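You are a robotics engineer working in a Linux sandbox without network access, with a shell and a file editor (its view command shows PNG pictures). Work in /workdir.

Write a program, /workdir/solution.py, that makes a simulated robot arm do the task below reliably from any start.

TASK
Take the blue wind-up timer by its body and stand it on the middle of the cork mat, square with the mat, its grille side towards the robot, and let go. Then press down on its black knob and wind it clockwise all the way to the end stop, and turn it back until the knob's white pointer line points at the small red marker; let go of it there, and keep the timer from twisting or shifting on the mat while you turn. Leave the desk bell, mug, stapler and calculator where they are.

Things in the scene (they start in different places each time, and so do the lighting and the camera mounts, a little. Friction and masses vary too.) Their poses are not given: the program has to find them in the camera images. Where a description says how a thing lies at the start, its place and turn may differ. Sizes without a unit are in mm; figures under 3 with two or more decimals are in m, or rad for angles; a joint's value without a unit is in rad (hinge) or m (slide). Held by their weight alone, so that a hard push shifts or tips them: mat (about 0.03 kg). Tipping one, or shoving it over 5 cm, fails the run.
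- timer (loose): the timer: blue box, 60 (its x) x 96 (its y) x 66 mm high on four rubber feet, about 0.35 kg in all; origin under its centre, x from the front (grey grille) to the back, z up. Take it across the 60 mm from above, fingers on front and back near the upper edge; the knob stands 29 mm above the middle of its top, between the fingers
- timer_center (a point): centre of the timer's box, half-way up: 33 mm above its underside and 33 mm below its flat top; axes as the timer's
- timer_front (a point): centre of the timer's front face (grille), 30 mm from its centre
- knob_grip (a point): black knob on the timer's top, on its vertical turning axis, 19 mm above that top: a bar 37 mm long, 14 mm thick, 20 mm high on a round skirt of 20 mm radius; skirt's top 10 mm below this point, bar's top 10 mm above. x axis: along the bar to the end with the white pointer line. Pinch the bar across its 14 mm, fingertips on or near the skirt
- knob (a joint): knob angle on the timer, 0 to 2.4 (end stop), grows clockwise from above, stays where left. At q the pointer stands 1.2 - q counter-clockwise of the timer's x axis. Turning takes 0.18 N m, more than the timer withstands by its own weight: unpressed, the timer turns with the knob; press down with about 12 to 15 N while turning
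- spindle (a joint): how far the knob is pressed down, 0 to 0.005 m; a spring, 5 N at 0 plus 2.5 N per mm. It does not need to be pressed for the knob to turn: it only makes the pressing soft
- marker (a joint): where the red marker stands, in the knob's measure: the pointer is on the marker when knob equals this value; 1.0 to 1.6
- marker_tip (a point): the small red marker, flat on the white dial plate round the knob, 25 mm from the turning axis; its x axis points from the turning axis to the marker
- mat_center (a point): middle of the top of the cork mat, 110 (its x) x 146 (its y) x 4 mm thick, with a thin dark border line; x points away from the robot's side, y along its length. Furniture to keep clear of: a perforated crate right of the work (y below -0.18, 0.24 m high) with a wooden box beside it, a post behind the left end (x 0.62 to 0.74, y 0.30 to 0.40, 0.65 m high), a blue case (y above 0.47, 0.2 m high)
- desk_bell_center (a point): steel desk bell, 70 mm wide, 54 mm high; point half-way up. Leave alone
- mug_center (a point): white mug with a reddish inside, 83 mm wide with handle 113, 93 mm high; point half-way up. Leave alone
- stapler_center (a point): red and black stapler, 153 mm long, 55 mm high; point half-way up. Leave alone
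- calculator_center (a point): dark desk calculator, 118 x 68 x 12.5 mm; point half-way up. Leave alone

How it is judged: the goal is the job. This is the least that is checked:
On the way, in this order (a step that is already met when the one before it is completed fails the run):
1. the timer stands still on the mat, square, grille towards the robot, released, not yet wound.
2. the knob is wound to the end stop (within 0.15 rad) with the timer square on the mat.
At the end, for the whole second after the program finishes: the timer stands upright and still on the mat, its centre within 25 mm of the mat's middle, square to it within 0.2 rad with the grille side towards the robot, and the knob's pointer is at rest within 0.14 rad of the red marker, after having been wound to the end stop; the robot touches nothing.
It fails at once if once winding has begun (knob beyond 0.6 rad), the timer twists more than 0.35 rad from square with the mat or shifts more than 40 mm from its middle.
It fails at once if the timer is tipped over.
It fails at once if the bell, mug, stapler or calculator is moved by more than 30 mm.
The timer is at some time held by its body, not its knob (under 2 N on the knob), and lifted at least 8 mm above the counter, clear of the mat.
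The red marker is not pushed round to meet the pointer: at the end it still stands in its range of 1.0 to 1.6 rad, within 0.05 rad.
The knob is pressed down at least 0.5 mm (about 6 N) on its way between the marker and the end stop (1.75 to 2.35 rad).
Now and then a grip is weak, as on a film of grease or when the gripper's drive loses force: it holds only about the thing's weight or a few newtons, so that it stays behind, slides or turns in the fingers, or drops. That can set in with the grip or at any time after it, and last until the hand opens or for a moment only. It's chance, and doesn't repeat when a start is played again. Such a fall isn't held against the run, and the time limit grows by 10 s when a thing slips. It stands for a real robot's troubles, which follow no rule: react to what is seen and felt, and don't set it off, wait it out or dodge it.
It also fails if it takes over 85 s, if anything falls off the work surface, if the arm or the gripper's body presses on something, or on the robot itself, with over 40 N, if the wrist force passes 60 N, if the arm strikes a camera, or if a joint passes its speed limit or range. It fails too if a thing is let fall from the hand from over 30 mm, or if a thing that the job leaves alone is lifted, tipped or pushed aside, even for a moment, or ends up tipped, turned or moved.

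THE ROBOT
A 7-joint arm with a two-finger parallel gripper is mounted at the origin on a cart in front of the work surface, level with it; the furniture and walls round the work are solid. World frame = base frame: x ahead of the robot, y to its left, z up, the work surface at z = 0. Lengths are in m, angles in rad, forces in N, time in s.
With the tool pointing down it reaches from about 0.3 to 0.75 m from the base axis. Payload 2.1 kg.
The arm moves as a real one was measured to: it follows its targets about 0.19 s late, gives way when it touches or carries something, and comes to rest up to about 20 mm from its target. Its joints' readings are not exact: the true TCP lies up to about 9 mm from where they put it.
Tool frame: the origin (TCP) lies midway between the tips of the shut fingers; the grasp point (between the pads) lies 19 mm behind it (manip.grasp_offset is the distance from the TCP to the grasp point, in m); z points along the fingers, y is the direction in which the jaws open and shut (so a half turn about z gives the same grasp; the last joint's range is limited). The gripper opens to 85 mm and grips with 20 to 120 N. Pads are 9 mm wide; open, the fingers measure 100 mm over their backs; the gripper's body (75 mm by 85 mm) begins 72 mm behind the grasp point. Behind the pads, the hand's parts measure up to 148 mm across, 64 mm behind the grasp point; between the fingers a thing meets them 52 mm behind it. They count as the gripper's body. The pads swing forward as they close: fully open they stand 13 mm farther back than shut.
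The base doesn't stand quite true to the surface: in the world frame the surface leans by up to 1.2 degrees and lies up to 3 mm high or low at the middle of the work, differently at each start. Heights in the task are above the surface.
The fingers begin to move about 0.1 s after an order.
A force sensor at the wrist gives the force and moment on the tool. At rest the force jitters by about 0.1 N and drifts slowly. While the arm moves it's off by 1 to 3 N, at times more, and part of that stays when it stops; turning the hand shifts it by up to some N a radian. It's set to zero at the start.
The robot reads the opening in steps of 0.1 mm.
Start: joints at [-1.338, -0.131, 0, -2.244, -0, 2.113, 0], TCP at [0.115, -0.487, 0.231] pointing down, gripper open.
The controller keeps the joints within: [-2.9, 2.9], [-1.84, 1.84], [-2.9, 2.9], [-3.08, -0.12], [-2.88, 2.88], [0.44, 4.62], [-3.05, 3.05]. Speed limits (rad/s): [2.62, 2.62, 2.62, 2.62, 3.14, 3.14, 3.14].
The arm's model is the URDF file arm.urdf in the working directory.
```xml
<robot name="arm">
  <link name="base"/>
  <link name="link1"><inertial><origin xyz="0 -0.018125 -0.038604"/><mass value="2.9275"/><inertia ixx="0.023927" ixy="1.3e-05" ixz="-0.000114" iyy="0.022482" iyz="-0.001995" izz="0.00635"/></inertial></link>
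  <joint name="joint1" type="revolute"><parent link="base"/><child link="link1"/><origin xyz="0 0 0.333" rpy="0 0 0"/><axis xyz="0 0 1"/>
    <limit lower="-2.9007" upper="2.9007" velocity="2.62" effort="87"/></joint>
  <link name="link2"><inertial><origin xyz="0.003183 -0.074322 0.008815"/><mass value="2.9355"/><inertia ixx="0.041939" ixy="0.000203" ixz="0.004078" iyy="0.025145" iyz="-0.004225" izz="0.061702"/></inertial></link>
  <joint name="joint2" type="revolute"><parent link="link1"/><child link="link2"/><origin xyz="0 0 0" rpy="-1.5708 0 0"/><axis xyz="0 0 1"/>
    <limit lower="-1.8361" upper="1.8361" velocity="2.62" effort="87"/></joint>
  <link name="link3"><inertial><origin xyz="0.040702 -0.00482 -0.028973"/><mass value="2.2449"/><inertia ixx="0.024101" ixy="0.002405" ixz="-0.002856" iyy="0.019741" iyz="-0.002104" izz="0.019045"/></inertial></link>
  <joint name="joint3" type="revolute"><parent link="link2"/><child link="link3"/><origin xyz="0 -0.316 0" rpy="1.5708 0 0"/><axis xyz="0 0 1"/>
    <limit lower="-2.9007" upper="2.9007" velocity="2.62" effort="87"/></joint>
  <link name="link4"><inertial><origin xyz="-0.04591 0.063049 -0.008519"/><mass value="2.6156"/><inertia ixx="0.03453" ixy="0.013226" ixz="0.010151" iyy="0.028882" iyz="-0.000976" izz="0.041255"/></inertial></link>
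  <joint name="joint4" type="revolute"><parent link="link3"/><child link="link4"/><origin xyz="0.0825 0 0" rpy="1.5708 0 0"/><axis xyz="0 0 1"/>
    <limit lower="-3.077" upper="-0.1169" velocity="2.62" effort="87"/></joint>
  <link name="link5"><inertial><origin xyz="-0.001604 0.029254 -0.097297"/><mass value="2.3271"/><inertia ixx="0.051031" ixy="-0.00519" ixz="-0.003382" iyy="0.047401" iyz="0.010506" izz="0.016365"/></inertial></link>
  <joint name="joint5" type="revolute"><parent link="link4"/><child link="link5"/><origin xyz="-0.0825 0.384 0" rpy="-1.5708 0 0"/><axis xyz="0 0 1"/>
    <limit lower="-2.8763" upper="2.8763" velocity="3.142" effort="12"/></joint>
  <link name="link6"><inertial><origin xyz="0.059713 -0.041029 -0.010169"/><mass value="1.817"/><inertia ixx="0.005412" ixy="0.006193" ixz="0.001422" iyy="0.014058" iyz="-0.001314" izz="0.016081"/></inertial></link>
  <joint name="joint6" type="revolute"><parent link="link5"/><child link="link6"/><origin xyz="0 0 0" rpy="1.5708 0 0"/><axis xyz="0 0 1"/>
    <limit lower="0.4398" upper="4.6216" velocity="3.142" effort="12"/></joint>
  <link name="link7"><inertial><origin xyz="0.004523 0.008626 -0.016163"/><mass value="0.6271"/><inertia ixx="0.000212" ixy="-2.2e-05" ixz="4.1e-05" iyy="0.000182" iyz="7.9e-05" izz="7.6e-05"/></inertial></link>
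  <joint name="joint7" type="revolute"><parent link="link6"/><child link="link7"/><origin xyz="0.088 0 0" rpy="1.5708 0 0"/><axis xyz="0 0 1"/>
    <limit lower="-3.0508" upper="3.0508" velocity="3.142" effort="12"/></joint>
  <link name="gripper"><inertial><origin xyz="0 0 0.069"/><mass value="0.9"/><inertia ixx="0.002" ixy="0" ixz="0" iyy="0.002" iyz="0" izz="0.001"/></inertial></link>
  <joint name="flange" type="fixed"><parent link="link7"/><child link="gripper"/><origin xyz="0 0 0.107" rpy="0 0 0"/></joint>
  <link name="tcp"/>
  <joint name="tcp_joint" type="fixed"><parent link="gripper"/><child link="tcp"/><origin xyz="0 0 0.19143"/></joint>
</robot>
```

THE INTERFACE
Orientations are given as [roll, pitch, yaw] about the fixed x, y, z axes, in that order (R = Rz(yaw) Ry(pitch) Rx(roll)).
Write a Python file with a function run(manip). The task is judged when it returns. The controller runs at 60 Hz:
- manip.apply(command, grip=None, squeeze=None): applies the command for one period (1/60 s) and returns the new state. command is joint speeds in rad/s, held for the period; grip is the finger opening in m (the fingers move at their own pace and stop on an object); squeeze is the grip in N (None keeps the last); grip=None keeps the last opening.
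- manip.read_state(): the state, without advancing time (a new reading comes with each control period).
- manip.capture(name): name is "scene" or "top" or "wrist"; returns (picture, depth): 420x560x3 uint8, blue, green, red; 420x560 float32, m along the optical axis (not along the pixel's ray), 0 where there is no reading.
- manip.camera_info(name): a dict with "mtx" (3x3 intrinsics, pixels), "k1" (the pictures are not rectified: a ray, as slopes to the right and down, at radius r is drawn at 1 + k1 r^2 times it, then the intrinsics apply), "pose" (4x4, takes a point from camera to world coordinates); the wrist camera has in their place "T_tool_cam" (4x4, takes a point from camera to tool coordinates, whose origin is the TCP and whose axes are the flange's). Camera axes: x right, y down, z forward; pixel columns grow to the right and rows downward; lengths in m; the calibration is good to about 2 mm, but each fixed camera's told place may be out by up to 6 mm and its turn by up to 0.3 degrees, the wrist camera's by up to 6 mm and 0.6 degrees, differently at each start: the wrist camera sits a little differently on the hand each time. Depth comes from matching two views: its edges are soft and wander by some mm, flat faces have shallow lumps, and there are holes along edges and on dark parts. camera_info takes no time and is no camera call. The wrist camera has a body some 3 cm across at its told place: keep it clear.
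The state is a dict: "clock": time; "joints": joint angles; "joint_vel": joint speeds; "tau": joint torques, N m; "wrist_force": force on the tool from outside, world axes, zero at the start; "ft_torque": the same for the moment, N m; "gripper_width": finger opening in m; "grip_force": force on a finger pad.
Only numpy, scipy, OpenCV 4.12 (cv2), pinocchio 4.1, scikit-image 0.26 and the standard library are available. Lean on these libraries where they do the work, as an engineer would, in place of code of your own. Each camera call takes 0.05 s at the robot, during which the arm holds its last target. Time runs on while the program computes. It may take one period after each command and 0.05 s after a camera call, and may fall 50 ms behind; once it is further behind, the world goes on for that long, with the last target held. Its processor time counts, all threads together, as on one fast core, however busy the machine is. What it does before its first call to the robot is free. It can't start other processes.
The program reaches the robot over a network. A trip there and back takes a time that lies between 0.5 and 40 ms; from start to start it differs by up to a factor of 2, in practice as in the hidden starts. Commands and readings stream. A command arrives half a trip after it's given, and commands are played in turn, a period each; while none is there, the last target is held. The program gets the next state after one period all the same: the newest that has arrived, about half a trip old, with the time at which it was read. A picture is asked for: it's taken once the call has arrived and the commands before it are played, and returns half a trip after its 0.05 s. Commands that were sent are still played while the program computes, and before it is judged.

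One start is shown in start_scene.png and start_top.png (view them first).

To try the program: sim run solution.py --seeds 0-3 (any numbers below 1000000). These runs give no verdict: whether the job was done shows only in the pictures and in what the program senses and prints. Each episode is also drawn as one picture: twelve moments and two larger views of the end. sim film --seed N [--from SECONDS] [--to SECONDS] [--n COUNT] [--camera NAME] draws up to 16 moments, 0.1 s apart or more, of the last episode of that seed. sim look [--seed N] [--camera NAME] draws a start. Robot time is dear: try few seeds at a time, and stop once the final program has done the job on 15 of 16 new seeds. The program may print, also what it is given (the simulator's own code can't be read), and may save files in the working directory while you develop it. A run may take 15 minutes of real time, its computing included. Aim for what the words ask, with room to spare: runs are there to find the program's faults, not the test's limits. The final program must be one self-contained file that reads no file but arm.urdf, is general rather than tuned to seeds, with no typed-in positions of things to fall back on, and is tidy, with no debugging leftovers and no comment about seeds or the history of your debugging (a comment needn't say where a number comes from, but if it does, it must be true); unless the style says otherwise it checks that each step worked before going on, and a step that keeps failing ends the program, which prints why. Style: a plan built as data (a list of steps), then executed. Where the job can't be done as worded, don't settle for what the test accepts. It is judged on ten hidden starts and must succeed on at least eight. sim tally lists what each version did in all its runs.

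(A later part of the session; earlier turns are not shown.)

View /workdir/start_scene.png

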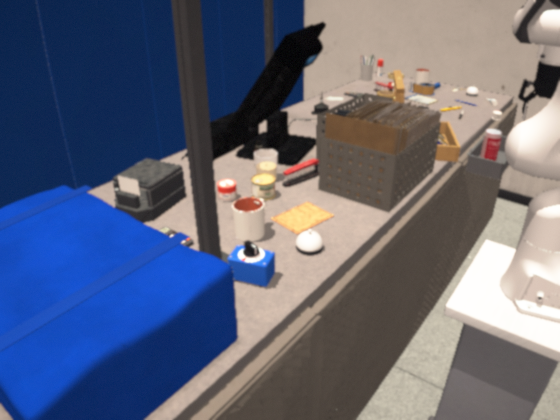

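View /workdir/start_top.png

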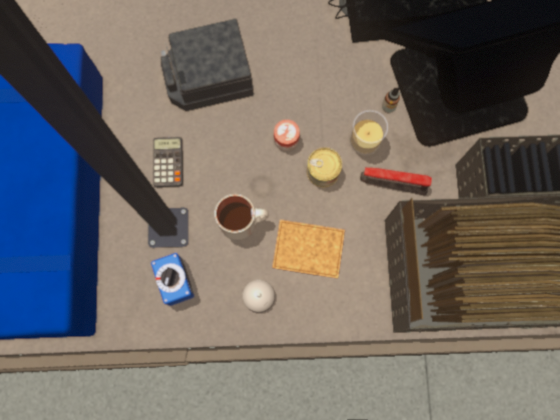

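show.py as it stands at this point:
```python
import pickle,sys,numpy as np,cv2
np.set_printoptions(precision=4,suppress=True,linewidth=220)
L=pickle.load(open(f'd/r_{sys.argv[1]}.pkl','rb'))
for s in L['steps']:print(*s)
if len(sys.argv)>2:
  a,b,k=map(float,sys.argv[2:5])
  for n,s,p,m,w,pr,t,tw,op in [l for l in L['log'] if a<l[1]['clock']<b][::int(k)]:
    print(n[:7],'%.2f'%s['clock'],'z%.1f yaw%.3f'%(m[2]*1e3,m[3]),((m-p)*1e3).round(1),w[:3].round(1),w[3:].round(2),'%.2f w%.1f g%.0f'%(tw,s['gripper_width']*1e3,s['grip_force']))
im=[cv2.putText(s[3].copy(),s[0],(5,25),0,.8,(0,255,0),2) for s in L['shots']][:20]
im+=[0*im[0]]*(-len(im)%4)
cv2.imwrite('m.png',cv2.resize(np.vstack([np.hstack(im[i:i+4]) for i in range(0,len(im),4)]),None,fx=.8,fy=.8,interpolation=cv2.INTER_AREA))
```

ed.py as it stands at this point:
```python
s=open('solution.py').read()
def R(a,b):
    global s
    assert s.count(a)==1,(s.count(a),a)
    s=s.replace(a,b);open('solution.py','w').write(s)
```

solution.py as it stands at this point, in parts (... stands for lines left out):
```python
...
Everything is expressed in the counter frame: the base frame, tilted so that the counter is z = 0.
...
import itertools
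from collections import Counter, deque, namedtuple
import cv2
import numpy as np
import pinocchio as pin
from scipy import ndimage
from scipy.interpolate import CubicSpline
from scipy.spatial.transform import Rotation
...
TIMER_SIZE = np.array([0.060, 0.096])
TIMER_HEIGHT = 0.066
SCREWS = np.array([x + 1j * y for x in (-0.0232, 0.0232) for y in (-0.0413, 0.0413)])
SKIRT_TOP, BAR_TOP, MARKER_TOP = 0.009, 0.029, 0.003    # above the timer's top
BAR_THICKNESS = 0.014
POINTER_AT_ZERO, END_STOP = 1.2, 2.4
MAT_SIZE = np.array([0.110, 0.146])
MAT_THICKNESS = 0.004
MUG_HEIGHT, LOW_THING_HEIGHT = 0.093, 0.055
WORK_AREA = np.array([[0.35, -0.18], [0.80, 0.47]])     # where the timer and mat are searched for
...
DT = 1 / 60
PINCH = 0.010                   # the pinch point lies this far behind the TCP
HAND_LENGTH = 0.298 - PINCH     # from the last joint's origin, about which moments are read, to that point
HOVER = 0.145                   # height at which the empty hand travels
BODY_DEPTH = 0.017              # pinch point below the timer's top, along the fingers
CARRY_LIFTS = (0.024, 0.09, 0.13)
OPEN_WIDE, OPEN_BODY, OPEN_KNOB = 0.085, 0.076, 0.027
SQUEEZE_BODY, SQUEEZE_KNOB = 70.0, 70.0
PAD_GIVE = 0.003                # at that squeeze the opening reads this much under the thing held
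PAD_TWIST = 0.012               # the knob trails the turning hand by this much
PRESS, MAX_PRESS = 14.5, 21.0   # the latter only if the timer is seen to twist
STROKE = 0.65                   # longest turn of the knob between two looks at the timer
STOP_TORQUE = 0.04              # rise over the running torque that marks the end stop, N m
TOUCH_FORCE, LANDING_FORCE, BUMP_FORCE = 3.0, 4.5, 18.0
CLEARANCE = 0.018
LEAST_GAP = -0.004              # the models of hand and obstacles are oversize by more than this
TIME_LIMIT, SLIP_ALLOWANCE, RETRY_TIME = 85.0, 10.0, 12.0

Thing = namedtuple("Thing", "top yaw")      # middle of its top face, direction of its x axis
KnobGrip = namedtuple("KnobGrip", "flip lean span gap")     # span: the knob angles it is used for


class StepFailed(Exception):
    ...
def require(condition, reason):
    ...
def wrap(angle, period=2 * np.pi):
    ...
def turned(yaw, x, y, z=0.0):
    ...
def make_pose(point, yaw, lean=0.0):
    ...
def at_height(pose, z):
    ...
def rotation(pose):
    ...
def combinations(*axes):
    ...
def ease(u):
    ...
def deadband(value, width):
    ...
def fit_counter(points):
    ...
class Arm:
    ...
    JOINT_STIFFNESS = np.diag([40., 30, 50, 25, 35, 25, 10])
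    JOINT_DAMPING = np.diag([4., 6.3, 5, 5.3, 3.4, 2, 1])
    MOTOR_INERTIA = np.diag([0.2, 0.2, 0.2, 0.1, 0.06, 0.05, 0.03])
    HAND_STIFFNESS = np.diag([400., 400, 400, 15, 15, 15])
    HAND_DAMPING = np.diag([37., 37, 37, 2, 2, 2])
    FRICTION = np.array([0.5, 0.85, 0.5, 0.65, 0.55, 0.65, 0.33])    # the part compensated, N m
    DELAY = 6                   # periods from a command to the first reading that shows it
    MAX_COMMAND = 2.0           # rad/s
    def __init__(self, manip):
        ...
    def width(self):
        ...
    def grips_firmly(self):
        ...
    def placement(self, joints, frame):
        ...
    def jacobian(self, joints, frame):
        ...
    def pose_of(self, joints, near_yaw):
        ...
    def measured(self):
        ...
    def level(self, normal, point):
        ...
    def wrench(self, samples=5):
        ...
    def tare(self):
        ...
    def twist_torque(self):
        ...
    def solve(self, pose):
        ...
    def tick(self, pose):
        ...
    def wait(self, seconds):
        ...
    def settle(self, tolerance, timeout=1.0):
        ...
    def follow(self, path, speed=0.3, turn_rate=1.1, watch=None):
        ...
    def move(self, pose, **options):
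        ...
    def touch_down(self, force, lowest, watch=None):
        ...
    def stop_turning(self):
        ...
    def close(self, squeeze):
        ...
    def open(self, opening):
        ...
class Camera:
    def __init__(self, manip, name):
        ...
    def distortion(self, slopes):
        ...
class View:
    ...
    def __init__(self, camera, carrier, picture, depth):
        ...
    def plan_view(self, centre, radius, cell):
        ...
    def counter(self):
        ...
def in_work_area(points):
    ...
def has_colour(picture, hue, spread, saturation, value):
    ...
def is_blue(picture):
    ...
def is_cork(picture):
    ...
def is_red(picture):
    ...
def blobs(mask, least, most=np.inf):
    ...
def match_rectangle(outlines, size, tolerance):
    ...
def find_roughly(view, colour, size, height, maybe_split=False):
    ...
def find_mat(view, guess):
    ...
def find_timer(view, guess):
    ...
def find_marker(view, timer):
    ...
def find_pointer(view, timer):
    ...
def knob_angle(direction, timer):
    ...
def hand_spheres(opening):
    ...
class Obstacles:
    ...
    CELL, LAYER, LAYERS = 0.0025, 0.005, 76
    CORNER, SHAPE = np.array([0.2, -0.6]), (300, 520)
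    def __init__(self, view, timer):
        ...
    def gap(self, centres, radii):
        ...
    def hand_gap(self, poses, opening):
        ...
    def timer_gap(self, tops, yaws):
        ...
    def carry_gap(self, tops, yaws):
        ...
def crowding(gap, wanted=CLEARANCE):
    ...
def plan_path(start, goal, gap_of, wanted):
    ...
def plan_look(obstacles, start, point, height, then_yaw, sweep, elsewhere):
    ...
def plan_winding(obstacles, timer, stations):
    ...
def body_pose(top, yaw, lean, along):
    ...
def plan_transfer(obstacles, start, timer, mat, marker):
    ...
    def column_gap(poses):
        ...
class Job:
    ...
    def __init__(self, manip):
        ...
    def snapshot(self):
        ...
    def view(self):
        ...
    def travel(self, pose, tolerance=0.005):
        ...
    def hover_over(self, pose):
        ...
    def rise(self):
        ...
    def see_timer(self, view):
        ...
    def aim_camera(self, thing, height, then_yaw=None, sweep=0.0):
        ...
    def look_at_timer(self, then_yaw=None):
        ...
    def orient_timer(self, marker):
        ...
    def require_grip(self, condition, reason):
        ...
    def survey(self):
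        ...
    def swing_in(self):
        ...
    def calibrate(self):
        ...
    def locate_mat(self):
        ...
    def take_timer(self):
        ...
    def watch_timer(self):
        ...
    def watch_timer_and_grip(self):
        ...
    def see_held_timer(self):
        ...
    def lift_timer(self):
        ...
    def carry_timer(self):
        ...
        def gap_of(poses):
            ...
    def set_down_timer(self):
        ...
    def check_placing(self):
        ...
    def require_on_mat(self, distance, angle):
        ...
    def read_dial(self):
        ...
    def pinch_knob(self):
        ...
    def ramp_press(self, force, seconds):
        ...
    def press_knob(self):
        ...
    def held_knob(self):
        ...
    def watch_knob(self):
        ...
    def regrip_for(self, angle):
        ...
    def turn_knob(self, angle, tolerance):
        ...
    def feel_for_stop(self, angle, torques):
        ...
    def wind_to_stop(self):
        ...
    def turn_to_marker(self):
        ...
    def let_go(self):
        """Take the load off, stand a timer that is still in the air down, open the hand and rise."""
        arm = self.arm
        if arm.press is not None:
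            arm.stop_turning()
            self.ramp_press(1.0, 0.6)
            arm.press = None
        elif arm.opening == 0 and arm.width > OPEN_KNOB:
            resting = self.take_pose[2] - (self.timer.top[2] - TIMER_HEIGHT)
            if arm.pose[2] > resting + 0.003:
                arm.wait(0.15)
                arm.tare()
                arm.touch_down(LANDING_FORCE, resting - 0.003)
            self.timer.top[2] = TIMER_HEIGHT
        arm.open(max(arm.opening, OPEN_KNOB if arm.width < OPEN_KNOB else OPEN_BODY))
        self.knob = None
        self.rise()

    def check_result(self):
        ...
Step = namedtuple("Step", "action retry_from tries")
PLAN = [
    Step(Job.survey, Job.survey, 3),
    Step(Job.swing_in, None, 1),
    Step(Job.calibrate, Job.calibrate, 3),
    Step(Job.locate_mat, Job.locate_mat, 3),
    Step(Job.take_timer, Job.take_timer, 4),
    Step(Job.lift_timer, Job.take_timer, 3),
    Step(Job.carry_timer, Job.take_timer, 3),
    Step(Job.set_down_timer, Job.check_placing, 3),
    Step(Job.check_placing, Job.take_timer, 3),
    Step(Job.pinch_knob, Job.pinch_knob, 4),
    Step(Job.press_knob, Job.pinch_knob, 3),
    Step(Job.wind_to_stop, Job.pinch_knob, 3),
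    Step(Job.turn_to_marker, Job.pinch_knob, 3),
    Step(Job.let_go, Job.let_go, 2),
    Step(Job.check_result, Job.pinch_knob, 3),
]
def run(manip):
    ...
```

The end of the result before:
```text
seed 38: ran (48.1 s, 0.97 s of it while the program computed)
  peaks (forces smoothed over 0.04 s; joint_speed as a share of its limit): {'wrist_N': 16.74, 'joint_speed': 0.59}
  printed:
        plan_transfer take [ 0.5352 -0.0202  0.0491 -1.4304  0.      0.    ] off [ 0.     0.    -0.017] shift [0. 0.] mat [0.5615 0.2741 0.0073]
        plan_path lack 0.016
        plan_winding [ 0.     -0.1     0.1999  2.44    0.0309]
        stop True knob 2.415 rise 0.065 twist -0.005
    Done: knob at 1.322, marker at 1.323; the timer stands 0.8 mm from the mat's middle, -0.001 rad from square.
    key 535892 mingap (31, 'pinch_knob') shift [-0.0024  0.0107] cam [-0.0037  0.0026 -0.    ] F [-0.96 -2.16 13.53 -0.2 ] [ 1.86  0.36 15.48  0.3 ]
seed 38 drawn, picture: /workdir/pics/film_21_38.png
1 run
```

```bash
cd /workdir; python3 show.py 535892 13 46 90 | tail -22 | awk '{print $1,$2,$3,$(NF-1),$NF}'
```

```text
take_ti 13.01 z137.6 w76.0 g0
take_ti 14.57 z80.5 w76.0 g0
lift_ti 16.07 z50.0 w57.1 g77
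carry_t 17.64 z139.0 w57.1 g77
carry_t 19.14 z142.8 w57.1 g77
set_dow 20.71 z76.1 w57.1 g77
set_dow 22.21 z57.3 w57.1 g77
set_dow 23.71 z56.2 w76.0 g0
check_p 25.21 z150.9 w76.0 g0
pinch_k 26.77 z142.3 w27.0 g0
pinch_k 28.27 z137.1 w27.0 g0
pinch_k 29.83 z96.7 w27.0 g0
pinch_k 31.33 z90.6 w22.3 g2
press_k 32.83 z85.8 w10.4 g76
wind_to 34.39 z86.7 w10.4 g76
wind_to 35.95 z87.1 w10.4 g76
wind_to 37.51 z87.1 w10.4 g76
wind_to 39.08 z87.2 w10.4 g76
turn_to 40.64 z87.1 w10.4 g76
turn_to 42.21 z86.8 w10.4 g76
let_go 43.77 z86.7 w10.4 g76
let_go 45.27 z132.7 w27.0 g0
```

```bash
cd /workdir; sed -i 's/return manip.apply(c,grip=grip,squeeze=20.*/st=dict(manip.apply(c,grip=grip,squeeze=squeeze));st["grip_force"]*=.2 if s.n>190 or s.m>260 else 1;return st/' dev.py; sim run dev.py --seeds 25; python3 show.py 902413 17 24 20 | tail -21
```

View /workdir/m.png

```text
seed 25: ran (61.26 s, 1.01 s of it while the program computed)
  peaks (forces smoothed over 0.04 s; joint_speed as a share of its limit): {'wrist_N': 15.65, 'joint_speed': 0.59}
  printed:
        plan_transfer take [0.5661 0.0028 0.0498 0.0139 0.     0.    ] off [ 0.     0.    -0.017] shift [0. 0.] mat [0.5149 0.1785 0.0064]
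    carry_timer failed at 18.2 s: the grip on the timer has weakened
        plan_transfer take [ 0.5172  0.1736  0.0547 -1.3483  0.      0.    ] off [ 0.     0.    -0.017] shift [0. 0.] mat [0.5149 0.18   0.0056]
    wind_to_stop failed at 42.4 s: the grip on the knob has weakened
        stop True knob 2.421 rise 0.050 twist -0.003
    Done: knob at 1.367, marker at 1.368; the timer stands 0.5 mm from the mat's middle, -0.000 rad from square.
    key 902413 mingap (50, 'carry_timer') shift [-0.0104  0.0061] cam [-0.0049 -0.0015  0.    ] F [-0.95  0.   -0.97 -0.21] [ 1.71  2.19 15.81  0.27]
seed 25 drawn, picture: /workdir/pics/film_22_25.png
1 run
carry_t 17.01 z73.2 yaw-0.033 [ 2.2 -8.5 -0.5 53.   0.1 -0.2] [-0.3 -0.7 -2.7] [-0.07  0.02  0.  ] 0.00 w57.2 g77
carry_t 17.34 z73.5 yaw-0.314 [  4.4 -13.2  -0.8 111.7   5.7  -3.5] [ 0.3 -0.2 -3.8] [-0.    0.01 -0.  ] -0.00 w57.2 g77
carry_t 17.68 z74.8 yaw-0.731 [  3.8 -13.5  -0.1 111.4   3.2  -7.1] [-0.1 -0.3 -3.2] [ 0.03 -0.01 -0.01] -0.01 w57.2 g77
carry_t 18.01 z75.1 yaw-1.138 [  2.4 -10.7  -0.2  84.8  -1.2  -8.3] [-0.4  0.5 -2.6] [ 0.08 -0.02 -0.01] -0.01 w57.2 g77
carry_t 18.34 z75.4 yaw-1.360 [ -1.6   1.3  -0.1 -11.1  -3.1  -6.7] [-0.3  1.2 -2.2] [ 0.18  0.01 -0.01] -0.01 w57.2 g15
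carry_t 18.68 z75.3 yaw-1.351 [-0.5  0.   0.5 -2.6 -2.3 -2.5] [ 0.3  0.1 -0.2] [0.   0.02 0.  ] 0.00 w57.2 g15
carry_t 19.01 z73.7 yaw-1.349 [-1.1 -0.5  2.5 -0.7  0.7 -0.3] [ 0.4  0.3 -0. ] [-0.02  0.03 -0.01] -0.01 w57.2 g15
carry_t 19.34 z69.5 yaw-1.347 [-0.8 -0.1  2.   2.   0.8  0.4] [0.4 0.  0.4] [-0.    0.02  0.  ] 0.00 w57.2 g15
carry_t 19.68 z64.4 yaw-1.346 [-0.6 -0.4  0.6  2.9  0.6 -0.4] [0.  0.3 0.3] [-0.02  0.01 -0.01] -0.01 w57.2 g15
carry_t 20.01 z61.4 yaw-1.345 [-0.3 -0.2  1.2  3.4  0.7  0.1] [ 0.3  0.4 -0.2] [-0.02  0.01 -0.  ] -0.00 w57.2 g15
carry_t 20.34 z57.4 yaw-1.347 [-0.2 -0.1  0.9  1.4  0.2 -0. ] [ 0.3  0.2 -0. ] [-0.01  0.02  0.  ] 0.00 w57.2 g15
carry_t 20.68 z56.1 yaw-1.348 [ 0.1 -0.   3.3  0.8  0.2  0.8] [-0.2  0.2  2.4] [-0.08  0.23  0.01] 0.01 w57.2 g15
carry_t 21.01 z55.6 yaw-1.348 [0.4 0.1 4.6 0.4 0.2 1.9] [-0.3  0.2  4.1] [-0.1   0.29  0.01] 0.01 w63.2 g0
carry_t 21.34 z51.5 yaw-1.349 [ 1.4  0.5 -8.3 -0.2  0.7  5.2] [0.3 0.1 2.3] [-0.02  0.04 -0.  ] -0.00 w76.0 g0
carry_t 21.68 z91.1 yaw-1.349 [  3.1   1.  -15.7  -0.    0.3   7.7] [-0.   1.   2.6] [-0.01  0.03  0.  ] 0.00 w76.0 g0
carry_t 22.01 z138.5 yaw-1.349 [ 2.2  0.5 -5.   0.  -0.8  7.6] [0.5 0.9 3.9] [-0.01  0.03 -0.  ] -0.00 w76.0 g0
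take_ti 22.34 z144.2 yaw-1.349 [ 1.2  4.3 -1.4  2.8 -1.5  2.7] [0.4 0.4 2.4] [ 0.    0.02 -0.01] -0.01 w76.0 g0
take_ti 22.68 z149.1 yaw-1.376 [ 4.3 12.1 -1.5  1.4 -2.9  0.9] [-0.5  0.4  3.6] [ 0.    0.01 -0.  ] -0.00 w76.0 g0
take_ti 23.01 z154.7 yaw-1.401 [ 2.   3.7 -0.2 -2.2 -2.   0.7] [ 0.3 -0.8  2.5] [-0.09  0.03  0.01] 0.01 w76.0 g0
take_ti 23.57 z155.1 yaw-1.402 [-0.7 -3.3  0.9 -4.1 -1.3 -0.1] [0.4 0.  3.4] [-0.02  0.03 -0.01] -0.01 w76.0 g0
take_ti 23.90 z149.8 yaw-1.375 [ -5.4 -14.7   4.3  -2.3   0.   -2.8] [0.2 0.1 3.3] [-0.04  0.04  0.  ] 0.00 w76.0 g0
```

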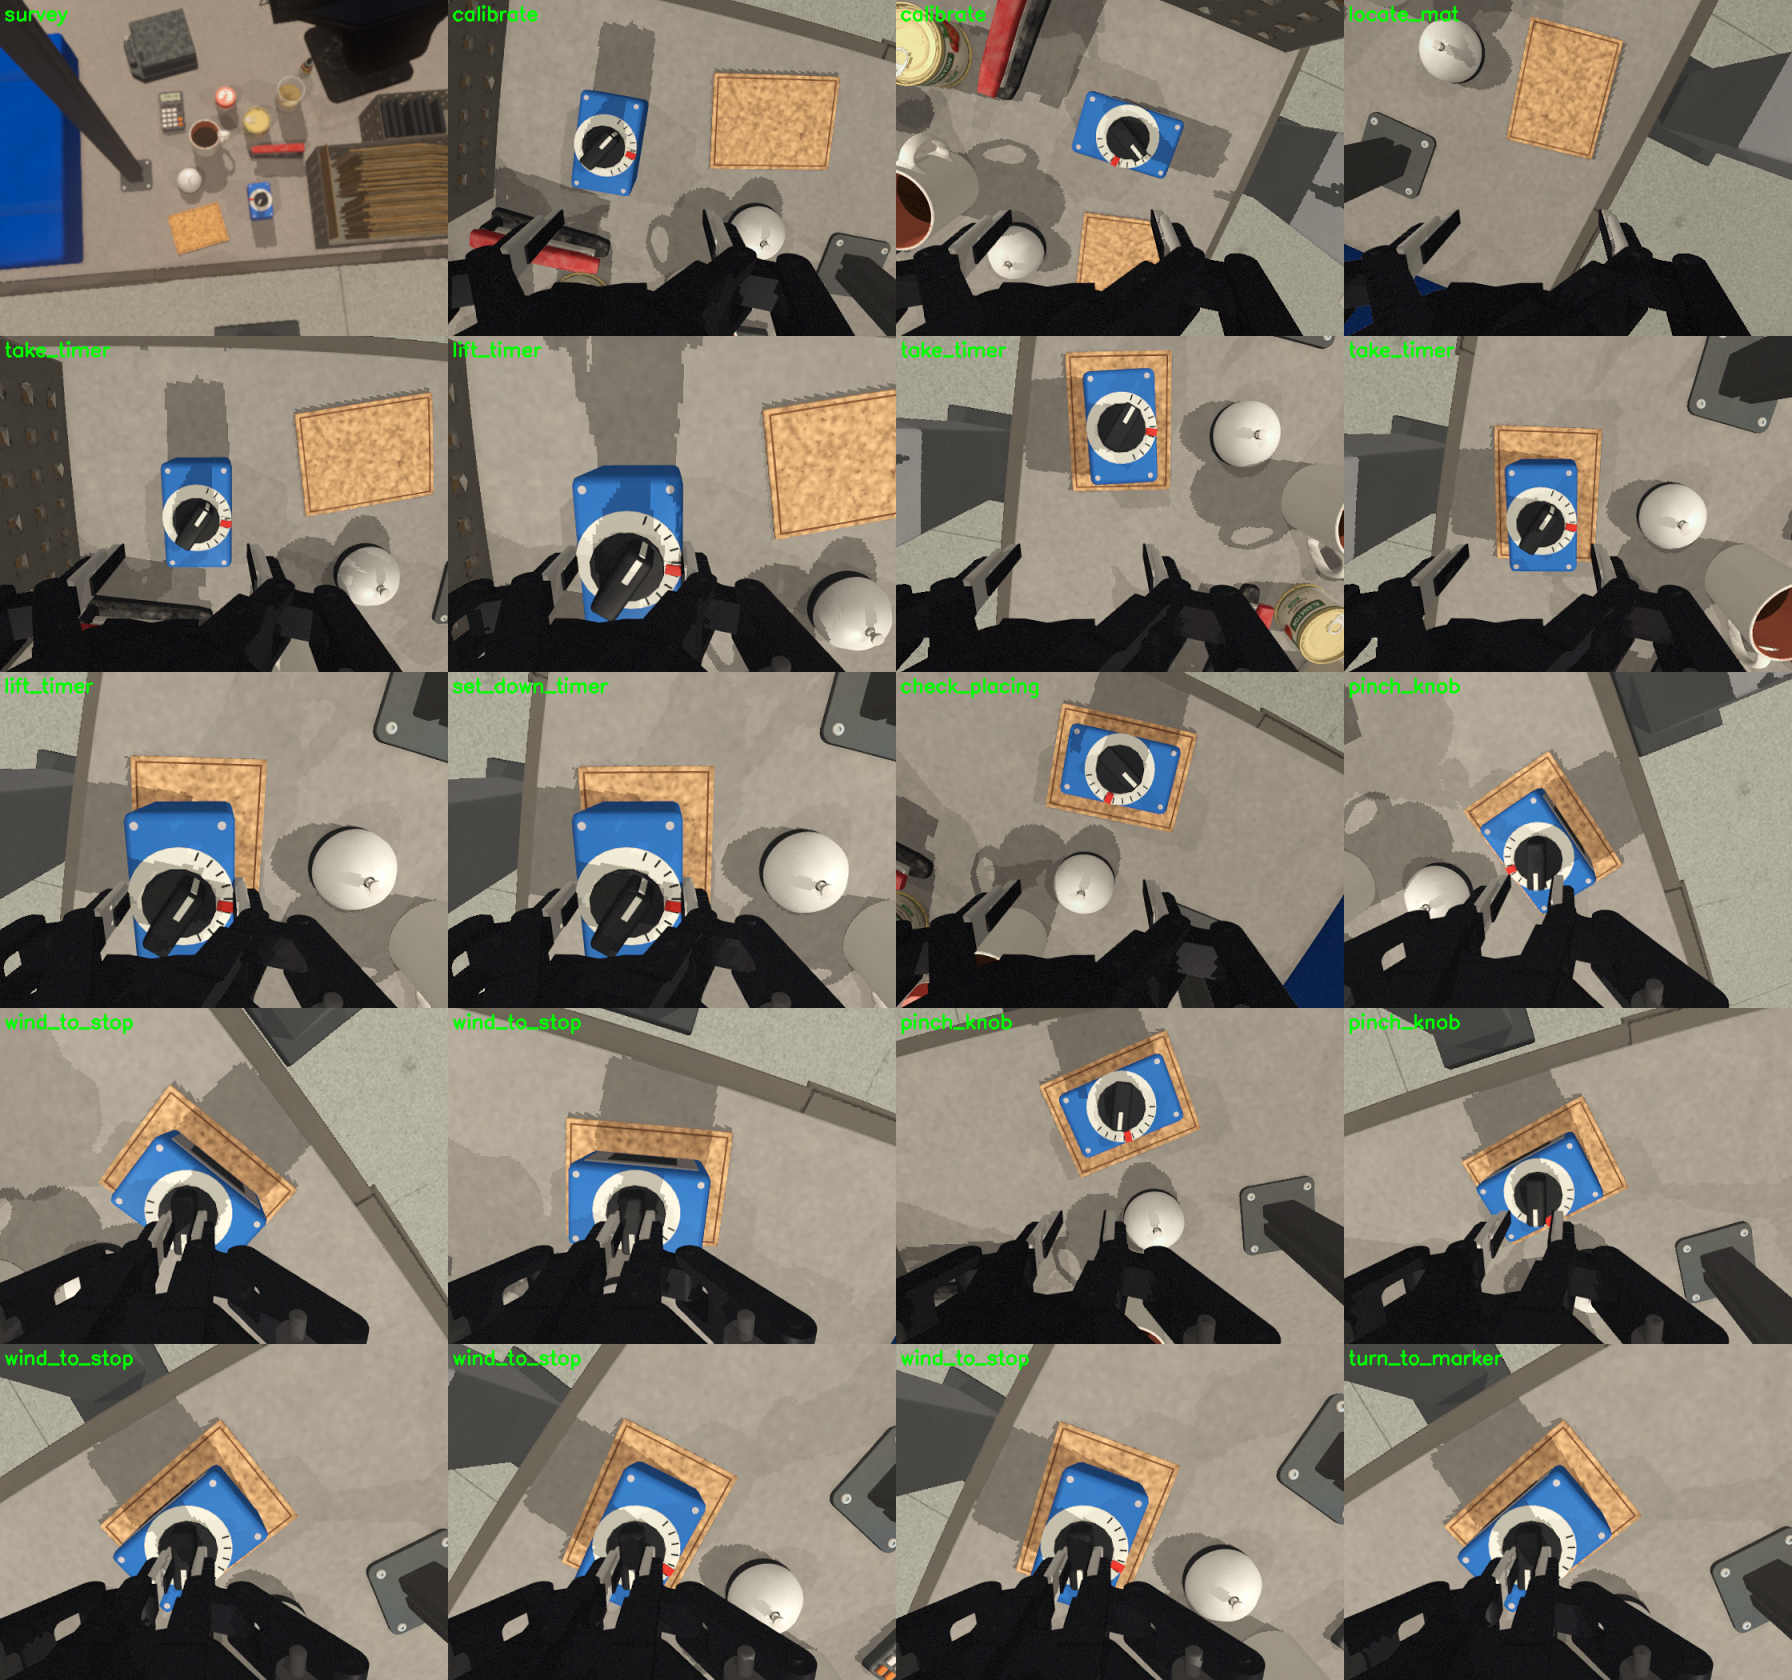

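```bash
cd /workdir; python3 - <<'E'
from ed import R
R('''resting - 0.003)
''','''resting - 0.003)
                arm.move(at_height(arm.pose, arm.measured()[2]))
''')
R('# the models of hand and obstacles are oversize by more than this','# overlap allowed between the padded models of hand and obstacles')
E
awk 'length>120' solution.py; sed -n '/^# -* the steps/,$p' solution.py; sim run solution.py --seeds 100-103
```

```text
# ---------------------------------------------------------------- the steps

class Job:
    """What is known so far, and the steps. Each step raises StepFailed unless it worked."""

    def __init__(self, manip):
        self.arm = Arm(manip)
        self.manip = manip
        self.top_camera, self.wrist_camera = Camera(manip, "top"), Camera(manip, "wrist")
        self.obstacles = self.timer = self.mat = self.last_look = None
        self.surveyed = None                    # timer and mat as the top camera has them
        self.take_pose = self.goal = self.put_yaw = self.held_width = self.grip = None
        self.knob = self.marker = None          # both in the knob's measure
        self.wound = False
        self.deadline = TIME_LIMIT

    def snapshot(self):
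        """The tool's place, and the wrist camera's picture and depth."""
        return (self.arm.placement(self.arm.state["joints"], self.arm.tcp), *self.manip.capture("wrist"))

    def view(self):
        return View(self.wrist_camera, *self.snapshot())

    def travel(self, pose, tolerance=0.005):
        opening = self.arm.opening
        path, _ = plan_path(self.arm.pose, pose, lambda p: self.obstacles.hand_gap(p, opening), 0.035)
        require(self.obstacles.hand_gap(path[2:], opening).min() > LEAST_GAP, "there is no free way for the hand")
        self.arm.follow(path)
        self.arm.settle(tolerance)

    def hover_over(self, pose):
        """Go above a pose on the timer; returns it as corrected by a last look, and that look."""
        self.travel(at_height(pose, HOVER - 0.008))
        view, before = self.view(), self.timer
        self.timer = find_timer(view, before) or before
        return pose + make_pose(self.timer.top - before.top, self.timer.yaw - before.yaw), view

    def rise(self):
        if self.arm.pose[2] < HOVER - 0.005:
            self.arm.move(at_height(self.arm.pose, HOVER))

    def see_timer(self, view):
        timer = find_timer(view, self.timer)
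        require(timer, "the timer's top is not in view")
        self.timer = timer

    def aim_camera(self, thing, height, then_yaw=None, sweep=0.0):
        """Go to where the wrist camera sees the thing; a repeated look is taken from another side."""
        again = self.last_look is not None and np.allclose(self.last_look, self.arm.pose)
        self.last_look = plan_look(self.obstacles, self.arm.pose, thing.top, height, then_yaw, sweep, again)
        self.travel(self.last_look)

    def look_at_timer(self, then_yaw=None):
        self.aim_camera(self.timer, HOVER + 0.01, then_yaw)
        view = self.view()
        self.see_timer(view)
        return view

    def orient_timer(self, marker):
        """Tell back from front: over its whole range the marker lies on the side away from the grille."""
        require(marker is not None, "the red marker is not in view")
        self.timer = self.timer._replace(yaw=marker + wrap(self.timer.yaw - marker, np.pi))
        self.marker = knob_angle(marker, self.timer)
        require(0.85 < self.marker < 1.75, "the red marker is not where it can be")

    def require_grip(self, condition, reason):
        if not condition:
            self.deadline = TIME_LIMIT + SLIP_ALLOWANCE
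        require(condition, reason)

    def survey(self):
        shot = self.manip.capture("top")
        self.arm.level(*View(self.top_camera, self.arm.counter.inverse(), *shot).counter())
        view = View(self.top_camera, self.arm.counter.inverse(), *shot)
        self.timer = find_roughly(view, is_blue, TIMER_SIZE, TIMER_HEIGHT, maybe_split=True)   # by its dial
        self.mat = find_roughly(view, is_cork, MAT_SIZE, MAT_THICKNESS)
        require(self.timer, "the top camera does not see the timer")
        require(self.mat, "the top camera does not see the mat")
        self.surveyed = self.timer, self.mat
        self.obstacles = Obstacles(view, self.timer)

    def swing_in(self):
        """Swing round the base, short of the counter's furniture, until the hand faces the work."""
        start, middle = self.arm.pose, (self.timer.top + self.mat.top) / 2
        u = np.linspace(0, 1, 25)
        bearings = np.linspace(np.arctan2(start[1], start[0]), np.arctan2(middle[1], middle[0]), len(u))
        radii = np.hypot(*start[:2]) + ease(2 * u) * (0.36 - np.hypot(*start[:2]))
        path = make_pose(turned(bearings, radii, 0.0, start[2] + 0.06 * np.sin(np.pi * u)),
                         start[3] + bearings - bearings[0])
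        self.arm.follow(path + (1 - u[:, None]) * (start - path[0]), speed=0.5)

    def calibrate(self):
        """See the timer before and after a turn of the hand: what differs is the camera's misplacement."""
        arm, camera, sweep = self.arm, self.wrist_camera, 1.7
        self.aim_camera(self.timer, HOVER + 0.025, sweep=sweep)
        shots = [self.snapshot()]
        arm.move(arm.pose + sweep * np.eye(6)[3])
        arm.settle(0.005)
        shots.append(self.snapshot())
        change = (shots[0][0].rotation - shots[1][0].rotation)[:2, :2]

        first, second = (View(camera, *shot).counter()[0] for shot in shots)
        tilt = np.linalg.solve(change, (second - first)[:2])
        require(np.linalg.norm(tilt) < 0.03, "the two views disagree about the counter")
        camera.mount.rotation = pin.exp3(np.array([tilt[1], -tilt[0], 0])) @ camera.mount.rotation
        first, second = (find_timer(View(camera, *shot), self.timer) for shot in shots)
        require(first and second, "the timer's top is not in view")
        shift = np.linalg.solve(change, (second.top - first.top)[:2])
        require(np.linalg.norm(shift) < 0.016, "the two views disagree about the timer")
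        camera.mount.translation = camera.mount.translation + np.r_[shift, 0]

        before = arm.counter
        arm.level(*View(camera, *shots[1]).counter())
        views = [View(camera, arm.counter.actInv(before * tool), *images) for tool, *images in shots]
        self.see_timer(views[1])
        markers = [find_marker(view, self.timer) for view in views]
        self.orient_timer(markers[0] if markers[1] is None else markers[1])
        self.obstacles.shift = (self.surveyed[0].top - self.timer.top)[:2]

    def locate_mat(self):
        self.aim_camera(self.mat, HOVER + 0.045)
        mat = find_mat(self.view(), self.mat)
        require(mat, "the mat's outline is not in view")
        self.mat = mat
        room = [self.obstacles.gap(thing.top[None] + [0, 0, 0.3], 0.0) for thing in (self.timer, mat)]
        if room[1] < room[0]:                   # match the map to the arm where it is tightest
            self.obstacles.shift = (self.surveyed[1].top - mat.top)[:2]

    def take_timer(self):
        arm = self.arm
        if self.take_pose is not None:          # it has been handled since it was last seen
            view = self.look_at_timer()
            self.orient_timer(find_marker(view, self.timer))
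            self.mat = find_mat(view, self.mat) or self.mat
        pose, self.goal, self.put_yaw = plan_transfer(self.obstacles, arm.pose, self.timer, self.mat, self.marker)
        arm.opening = OPEN_BODY
        self.take_pose, _ = self.hover_over(pose)
        arm.move(self.take_pose, speed=0.08)
        arm.settle(0.0015)
        arm.close(SQUEEZE_BODY)
        self.held_width = arm.width
        require(abs(arm.width + PAD_GIVE - TIMER_SIZE[0]) < 0.005, "the fingers are not on the timer's body")
        require(arm.grips_firmly(), "the grip on the timer is weak")

    def watch_timer(self):
        """Keep track of the held timer, and open at once if it is gone, so as not to catch its knob."""
        hand, taken = self.arm.measured(), self.take_pose
        turn = hand[3] - taken[3]
        self.timer = Thing(hand[:3] + turned(turn, *(self.timer.top - taken[:3])), self.timer.yaw + turn)
        self.take_pose = hand
        held = self.arm.width > self.held_width - 0.003
        if not held:
            self.arm.opening = OPEN_BODY
            self.timer.top[2] = TIMER_HEIGHT
        self.require_grip(held, "the timer slipped out of the fingers")

    def watch_timer_and_grip(self):
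        """As watch_timer, where the timer can be stood down on the spot if the grip weakens."""
        self.watch_timer()
        require(self.arm.grips_firmly(), "the grip on the timer has weakened")

    def see_held_timer(self):
        """Look at the timer in the hand; returns how far it has slid down."""
        self.arm.settle(0.004, timeout=0.5)
        self.watch_timer()
        expected = self.timer.top[2]
        self.timer = find_timer(self.view(), self.timer) or self.timer
        return expected - self.timer.top[2]

    def lift_timer(self):
        arm = self.arm
        rest = arm.pose
        arm.move(at_height(rest, rest[2] + CARRY_LIFTS[0]), watch=self.watch_timer_and_grip)
        self.require_grip(self.see_held_timer() < 0.008, "the timer did not come up with the hand")

    def carry_timer(self):
        """Carry it low and round the other things if there is a way, over them if not."""
        arm = self.arm
        start, hand = arm.pose, self.take_pose
        offset = turned(-hand[3], *(self.timer.top - hand[:3]))
        twist = self.timer.yaw - hand[3]
        yaw = self.put_yaw + wrap(self.goal.yaw - twist - self.put_yaw)
        put = make_pose(self.goal.top - turned(yaw, *offset), yaw, start[4])

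        def gap_of(poses):
            tops = poses[..., :3] + turned(poses[..., 3], *offset)
            return np.minimum(self.obstacles.hand_gap(poses, TIMER_SIZE[0]),
                              self.obstacles.carry_gap(tops, poses[..., 3] + twist))

        options = []
        for lift in CARRY_LIFTS:
            height = put[2] + lift - MAT_THICKNESS
            begin = start if lift == CARRY_LIFTS[0] else at_height(start, height)
            path, lack = plan_path(begin, at_height(put, height), gap_of, 0.022)
            options.append((lack + 0.1 * lift, lift, path))
            if lack < 0.006:
                break
        _, lift, path = min(options, key=lambda option: option[0])
        require(gap_of(path)[2:].min() > LEAST_GAP, "there is no free way to the mat")
        if lift == CARRY_LIFTS[0]:
            arm.follow(path, speed=0.13, watch=self.watch_timer_and_grip)
        else:
            arm.move(path[0], watch=self.watch_timer_and_grip)
            arm.follow(path, speed=0.16, watch=self.watch_timer)
            arm.move(at_height(put, put[2] + 0.02), watch=self.watch_timer)

    def set_down_timer(self):
        arm = self.arm
        self.see_held_timer()
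        hand = self.take_pose
        turn = wrap(self.goal.yaw - self.timer.yaw)
        put = make_pose(self.goal.top - turned(turn, *(self.timer.top - hand[:3])), hand[3] + turn, arm.pose[4])
        arm.move(at_height(put, put[2] + 0.007), watch=self.watch_timer)
        arm.settle(0.0015, timeout=0.5)
        arm.tare()
        landed = arm.touch_down(LANDING_FORCE, put[2] - 0.006, self.watch_timer)
        self.require_grip(landed, "the mat was not felt under the timer")
        arm.move(at_height(arm.pose, arm.measured()[2]))
        arm.open(OPEN_BODY)
        self.rise()

    def check_placing(self):
        view = self.look_at_timer(then_yaw=self.mat.yaw + POINTER_AT_ZERO)
        self.orient_timer(find_marker(view, self.timer))
        mat = find_mat(view, self.mat) or self.mat
        miss = np.linalg.norm((self.timer.top - mat.top - self.goal.top + self.mat.top)[:2])
        self.mat = mat
        require(miss < 0.008, f"the timer stands {miss * 1000:.0f} mm from its place")
        self.require_on_mat(0.021, 0.07)
        pointer = find_pointer(view, self.timer)
        self.knob = None if pointer is None else knob_angle(pointer, self.timer)

    def require_on_mat(self, distance, angle):
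        off, twist = np.linalg.norm((self.timer.top - self.mat.top)[:2]), wrap(self.timer.yaw - self.mat.yaw)
        report = f"the timer stands {off * 1000:.1f} mm from the mat's middle, {twist:.3f} rad from square"
        require(off < distance and abs(twist) < angle, report)
        return report

    def read_dial(self):
        view = self.look_at_timer()
        self.mat = find_mat(view, self.mat) or self.mat
        pointer = find_pointer(view, self.timer)
        require(pointer is not None, "the pointer line is not in view")
        self.knob = knob_angle(pointer, self.timer)

    def pinch_knob(self):
        arm = self.arm
        if self.knob is None:
            self.read_dial()
        stations = [self.knob, self.marker] if self.wound else [self.knob, END_STOP + 0.04, self.marker]
        self.grip, _ = plan_winding(self.obstacles, self.timer, stations)
        require(self.grip.gap > LEAST_GAP, "there is no room for the hand to turn the knob")
        yaw = wrap(self.timer.yaw) + POINTER_AT_ZERO - self.knob + self.grip.flip
        arm.opening = OPEN_KNOB
        pose, view = self.hover_over(make_pose(self.timer.top + [0, 0, SKIRT_TOP + PINCH], yaw, self.grip.lean))
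        pointer = find_pointer(view, self.timer)
        require(pointer is None or abs(knob_angle(pointer, self.timer) - self.knob) < 0.08,
                "two looks disagree about the pointer")
        arm.move(at_height(pose, pose[2] + 0.008), speed=0.06)
        arm.settle(0.001)
        arm.tare()
        require(arm.touch_down(TOUCH_FORCE, pose[2] - 0.012), "the knob's skirt was not felt")
        arm.move(at_height(pose, arm.measured()[2] + 0.001))
        arm.close(SQUEEZE_KNOB)
        self.held_width = arm.width
        require(abs(arm.width + PAD_GIVE - BAR_THICKNESS) < 0.002, "the fingers are not tight on the knob's bar")

    def ramp_press(self, force, seconds):
        for press in np.linspace(self.arm.press or 0.0, force, round(seconds / DT)):
            self.arm.press = press
            self.arm.tick(self.arm.pose)

    def press_knob(self):
        self.ramp_press(PRESS, 0.6)
        for _ in range(25):
            self.arm.wait(0.1)
            if abs(self.arm.wrench(10)[2] - PRESS) < 1.0:
                return
        raise StepFailed("the pressing force was not reached")

    def held_knob(self):
        """The knob's angle: its bar lies along the pads."""
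        return knob_angle(self.arm.measured()[3] - self.grip.flip, self.timer)

    def watch_knob(self):
        require(self.arm.grips_firmly(), "the grip on the knob has weakened")
        self.require_grip(abs(self.arm.width - self.held_width) < 0.001, "the knob turned in the fingers")
        require(self.arm.wrench(10)[2] > 8.0, "the pressing force was lost")

    def regrip_for(self, angle):
        """While the grip has no room to reach a knob angle, turn as far as it has and grip afresh."""
        for _ in range(4):
            limit = np.clip(angle, *self.grip.span)
            if abs(limit - angle) < 0.03:
                return
            self.turn_knob(limit, 0.05)
            reached = self.held_knob()
            self.let_go()
            self.knob = reached
            self.pinch_knob()
            self.press_knob()
        raise StepFailed("the knob takes too many grips")

    def turn_knob(self, angle, tolerance):
        """Turn to a knob angle in strokes, looking after each that the timer has stayed as it stood."""
        arm = self.arm
        for attempt in range(8):
            rest = angle - self.held_knob()
            if abs(rest) < tolerance:
                return
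            longest = STROKE if attempt or self.wound else 0.3      # a short one first, as a trial
            pose, stood = arm.pose.copy(), self.timer
            pose[3] = arm.measured()[3] - rest / np.ceil(abs(rest) / longest)
            arm.move(pose, turn_rate=0.6 / (1 + 1.5 * abs(pose[4])), watch=self.watch_knob)
            arm.wait(0.25)
            self.timer = find_timer(self.view(), stood) or stood
            self.require_on_mat(0.025, 0.35)
            if abs(self.timer.yaw - stood.yaw) > 0.04:
                self.ramp_press(min(arm.press + 3.5, MAX_PRESS), 0.5)
        require(abs(angle - self.held_knob()) < tolerance, "the knob does not follow the hand")

    def feel_for_stop(self, angle, torques):
        """Creep on to a knob angle; True if the torque rises or the timer begins to turn along."""
        arm, stood, felt = self.arm, self.timer, False
        rise = STOP_TORQUE + 0.25 * abs(arm.pose[4])            # a leaning hand reads it less well
        while not felt and knob_angle(arm.pose[3] - self.grip.flip, stood) < angle:
            arm.tick(arm.pose - 0.09 * DT * np.eye(6)[3])
            self.watch_knob()
            torques.append(arm.twist_torque())
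            felt = self.held_knob() > END_STOP - 0.01 and torques[-1] > np.median(torques) + rise
        arm.stop_turning()
        self.timer = find_timer(self.view(), stood) or stood
        return felt or self.timer.yaw < stood.yaw - 0.008

    def wind_to_stop(self):
        if self.wound:
            return
        self.regrip_for(END_STOP)
        self.turn_knob(END_STOP - 0.1, 0.04)
        torques = []
        met = any(self.feel_for_stop(END_STOP + beyond, torques) for beyond in (0.045, 0.09, 0.135))
        require(met and self.held_knob() > END_STOP - 0.04, "the knob did not reach its end stop")
        self.wound = True

    def turn_to_marker(self):
        self.regrip_for(self.marker)
        self.turn_knob(self.marker + PAD_TWIST * np.sign(self.marker - self.held_knob()), 0.025)

    def let_go(self):
        """Take the load off, stand a timer that is still in the air down, open the hand and rise."""
        arm = self.arm
        if arm.press is not None:
            arm.stop_turning()
            self.ramp_press(1.0, 0.6)
            arm.press = None
        elif arm.opening == 0 and arm.width > OPEN_KNOB:
            resting = self.take_pose[2] - (self.timer.top[2] - TIMER_HEIGHT)
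            if arm.pose[2] > resting + 0.003:
                arm.wait(0.15)
                arm.tare()
                arm.touch_down(LANDING_FORCE, resting - 0.003)
                arm.move(at_height(arm.pose, arm.measured()[2]))
            self.timer.top[2] = TIMER_HEIGHT
        arm.open(max(arm.opening, OPEN_KNOB if arm.width < OPEN_KNOB else OPEN_BODY))
        self.knob = None
        self.rise()

    def check_result(self):
        self.read_dial()
        require(abs(self.knob - self.marker) < 0.07,
                f"the pointer is {self.knob - self.marker:.2f} rad from the marker")
        print(f"Done: knob at {self.knob:.3f}, marker at {self.marker:.3f}; {self.require_on_mat(0.025, 0.2)}.")


# ---------------------------------------------------------------- the plan

Step = namedtuple("Step", "action retry_from tries")

PLAN = [
    Step(Job.survey, Job.survey, 3),
    Step(Job.swing_in, None, 1),
    Step(Job.calibrate, Job.calibrate, 3),
    Step(Job.locate_mat, Job.locate_mat, 3),
    Step(Job.take_timer, Job.take_timer, 4),
    Step(Job.lift_timer, Job.take_timer, 3),
    Step(Job.carry_timer, Job.take_timer, 3),
    Step(Job.set_down_timer, Job.check_placing, 3),
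    Step(Job.check_placing, Job.take_timer, 3),
    Step(Job.pinch_knob, Job.pinch_knob, 4),
    Step(Job.press_knob, Job.pinch_knob, 3),
    Step(Job.wind_to_stop, Job.pinch_knob, 3),
    Step(Job.turn_to_marker, Job.pinch_knob, 3),
    Step(Job.let_go, Job.let_go, 2),
    Step(Job.check_result, Job.pinch_knob, 3),
]


def run(manip):
    job = Job(manip)
    actions = [step.action for step in PLAN]
    failures = Counter()
    index = 0
    while index < len(PLAN):
        step = PLAN[index]
        name = step.action.__name__
        try:
            step.action(job)
            index += 1
        except StepFailed as failure:
            failures[name] += 1
            print(f"{name} failed at {job.arm.state['clock']:.1f} s: {failure}")
            try:
                job.let_go()
                require(failures[name] < step.tries, f"{name} keeps failing")
                require(job.arm.state["clock"] < job.deadline - RETRY_TIME, "no time is left to try again")
            except StepFailed as reason:
                print(f"Stopping: {reason}")
                return
            index = actions.index(step.retry_from)
seed 100: ran (43.34 s, 0.82 s of it while the program computed)
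  peaks (forces smoothed over 0.04 s; joint_speed as a share of its limit): {'wrist_N': 15.79, 'joint_speed': 0.6}
  printed:
    Done: knob at 1.417, marker at 1.414; the timer stands 0.4 mm from the mat's middle, 0.005 rad from square.
seed 101: ran (45.48 s, 0.93 s of it while the program computed)
  peaks (forces smoothed over 0.04 s; joint_speed as a share of its limit): {'wrist_N': 15.39, 'joint_speed': 0.59}
  printed:
    Done: knob at 1.395, marker at 1.400; the timer stands 1.0 mm from the mat's middle, 0.008 rad from square.
seed 102: ran (42.43 s, 0.87 s of it while the program computed)
  peaks (forces smoothed over 0.04 s; joint_speed as a share of its limit): {'wrist_N': 15.88, 'joint_speed': 0.58}
  printed:
    Done: knob at 1.107, marker at 1.084; the timer stands 1.6 mm from the mat's middle, -0.005 rad from square.
seed 103: ran (44.9 s, 0.89 s of it while the program computed)
  peaks (forces smoothed over 0.04 s; joint_speed as a share of its limit): {'wrist_N': 15.25, 'joint_speed': 0.58}
  printed:
    Done: knob at 1.114, marker at 1.101; the timer stands 1.3 mm from the mat's middle, -0.001 rad from square.
seed 100 drawn, picture: /workdir/pics/film_26_100.png
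seed 101 drawn, picture: /workdir/pics/film_26_101.png
seed 102 drawn, picture: /workdir/pics/film_26_102.png
seed 103 drawn, picture: /workdir/pics/film_26_103.png
4 run
```

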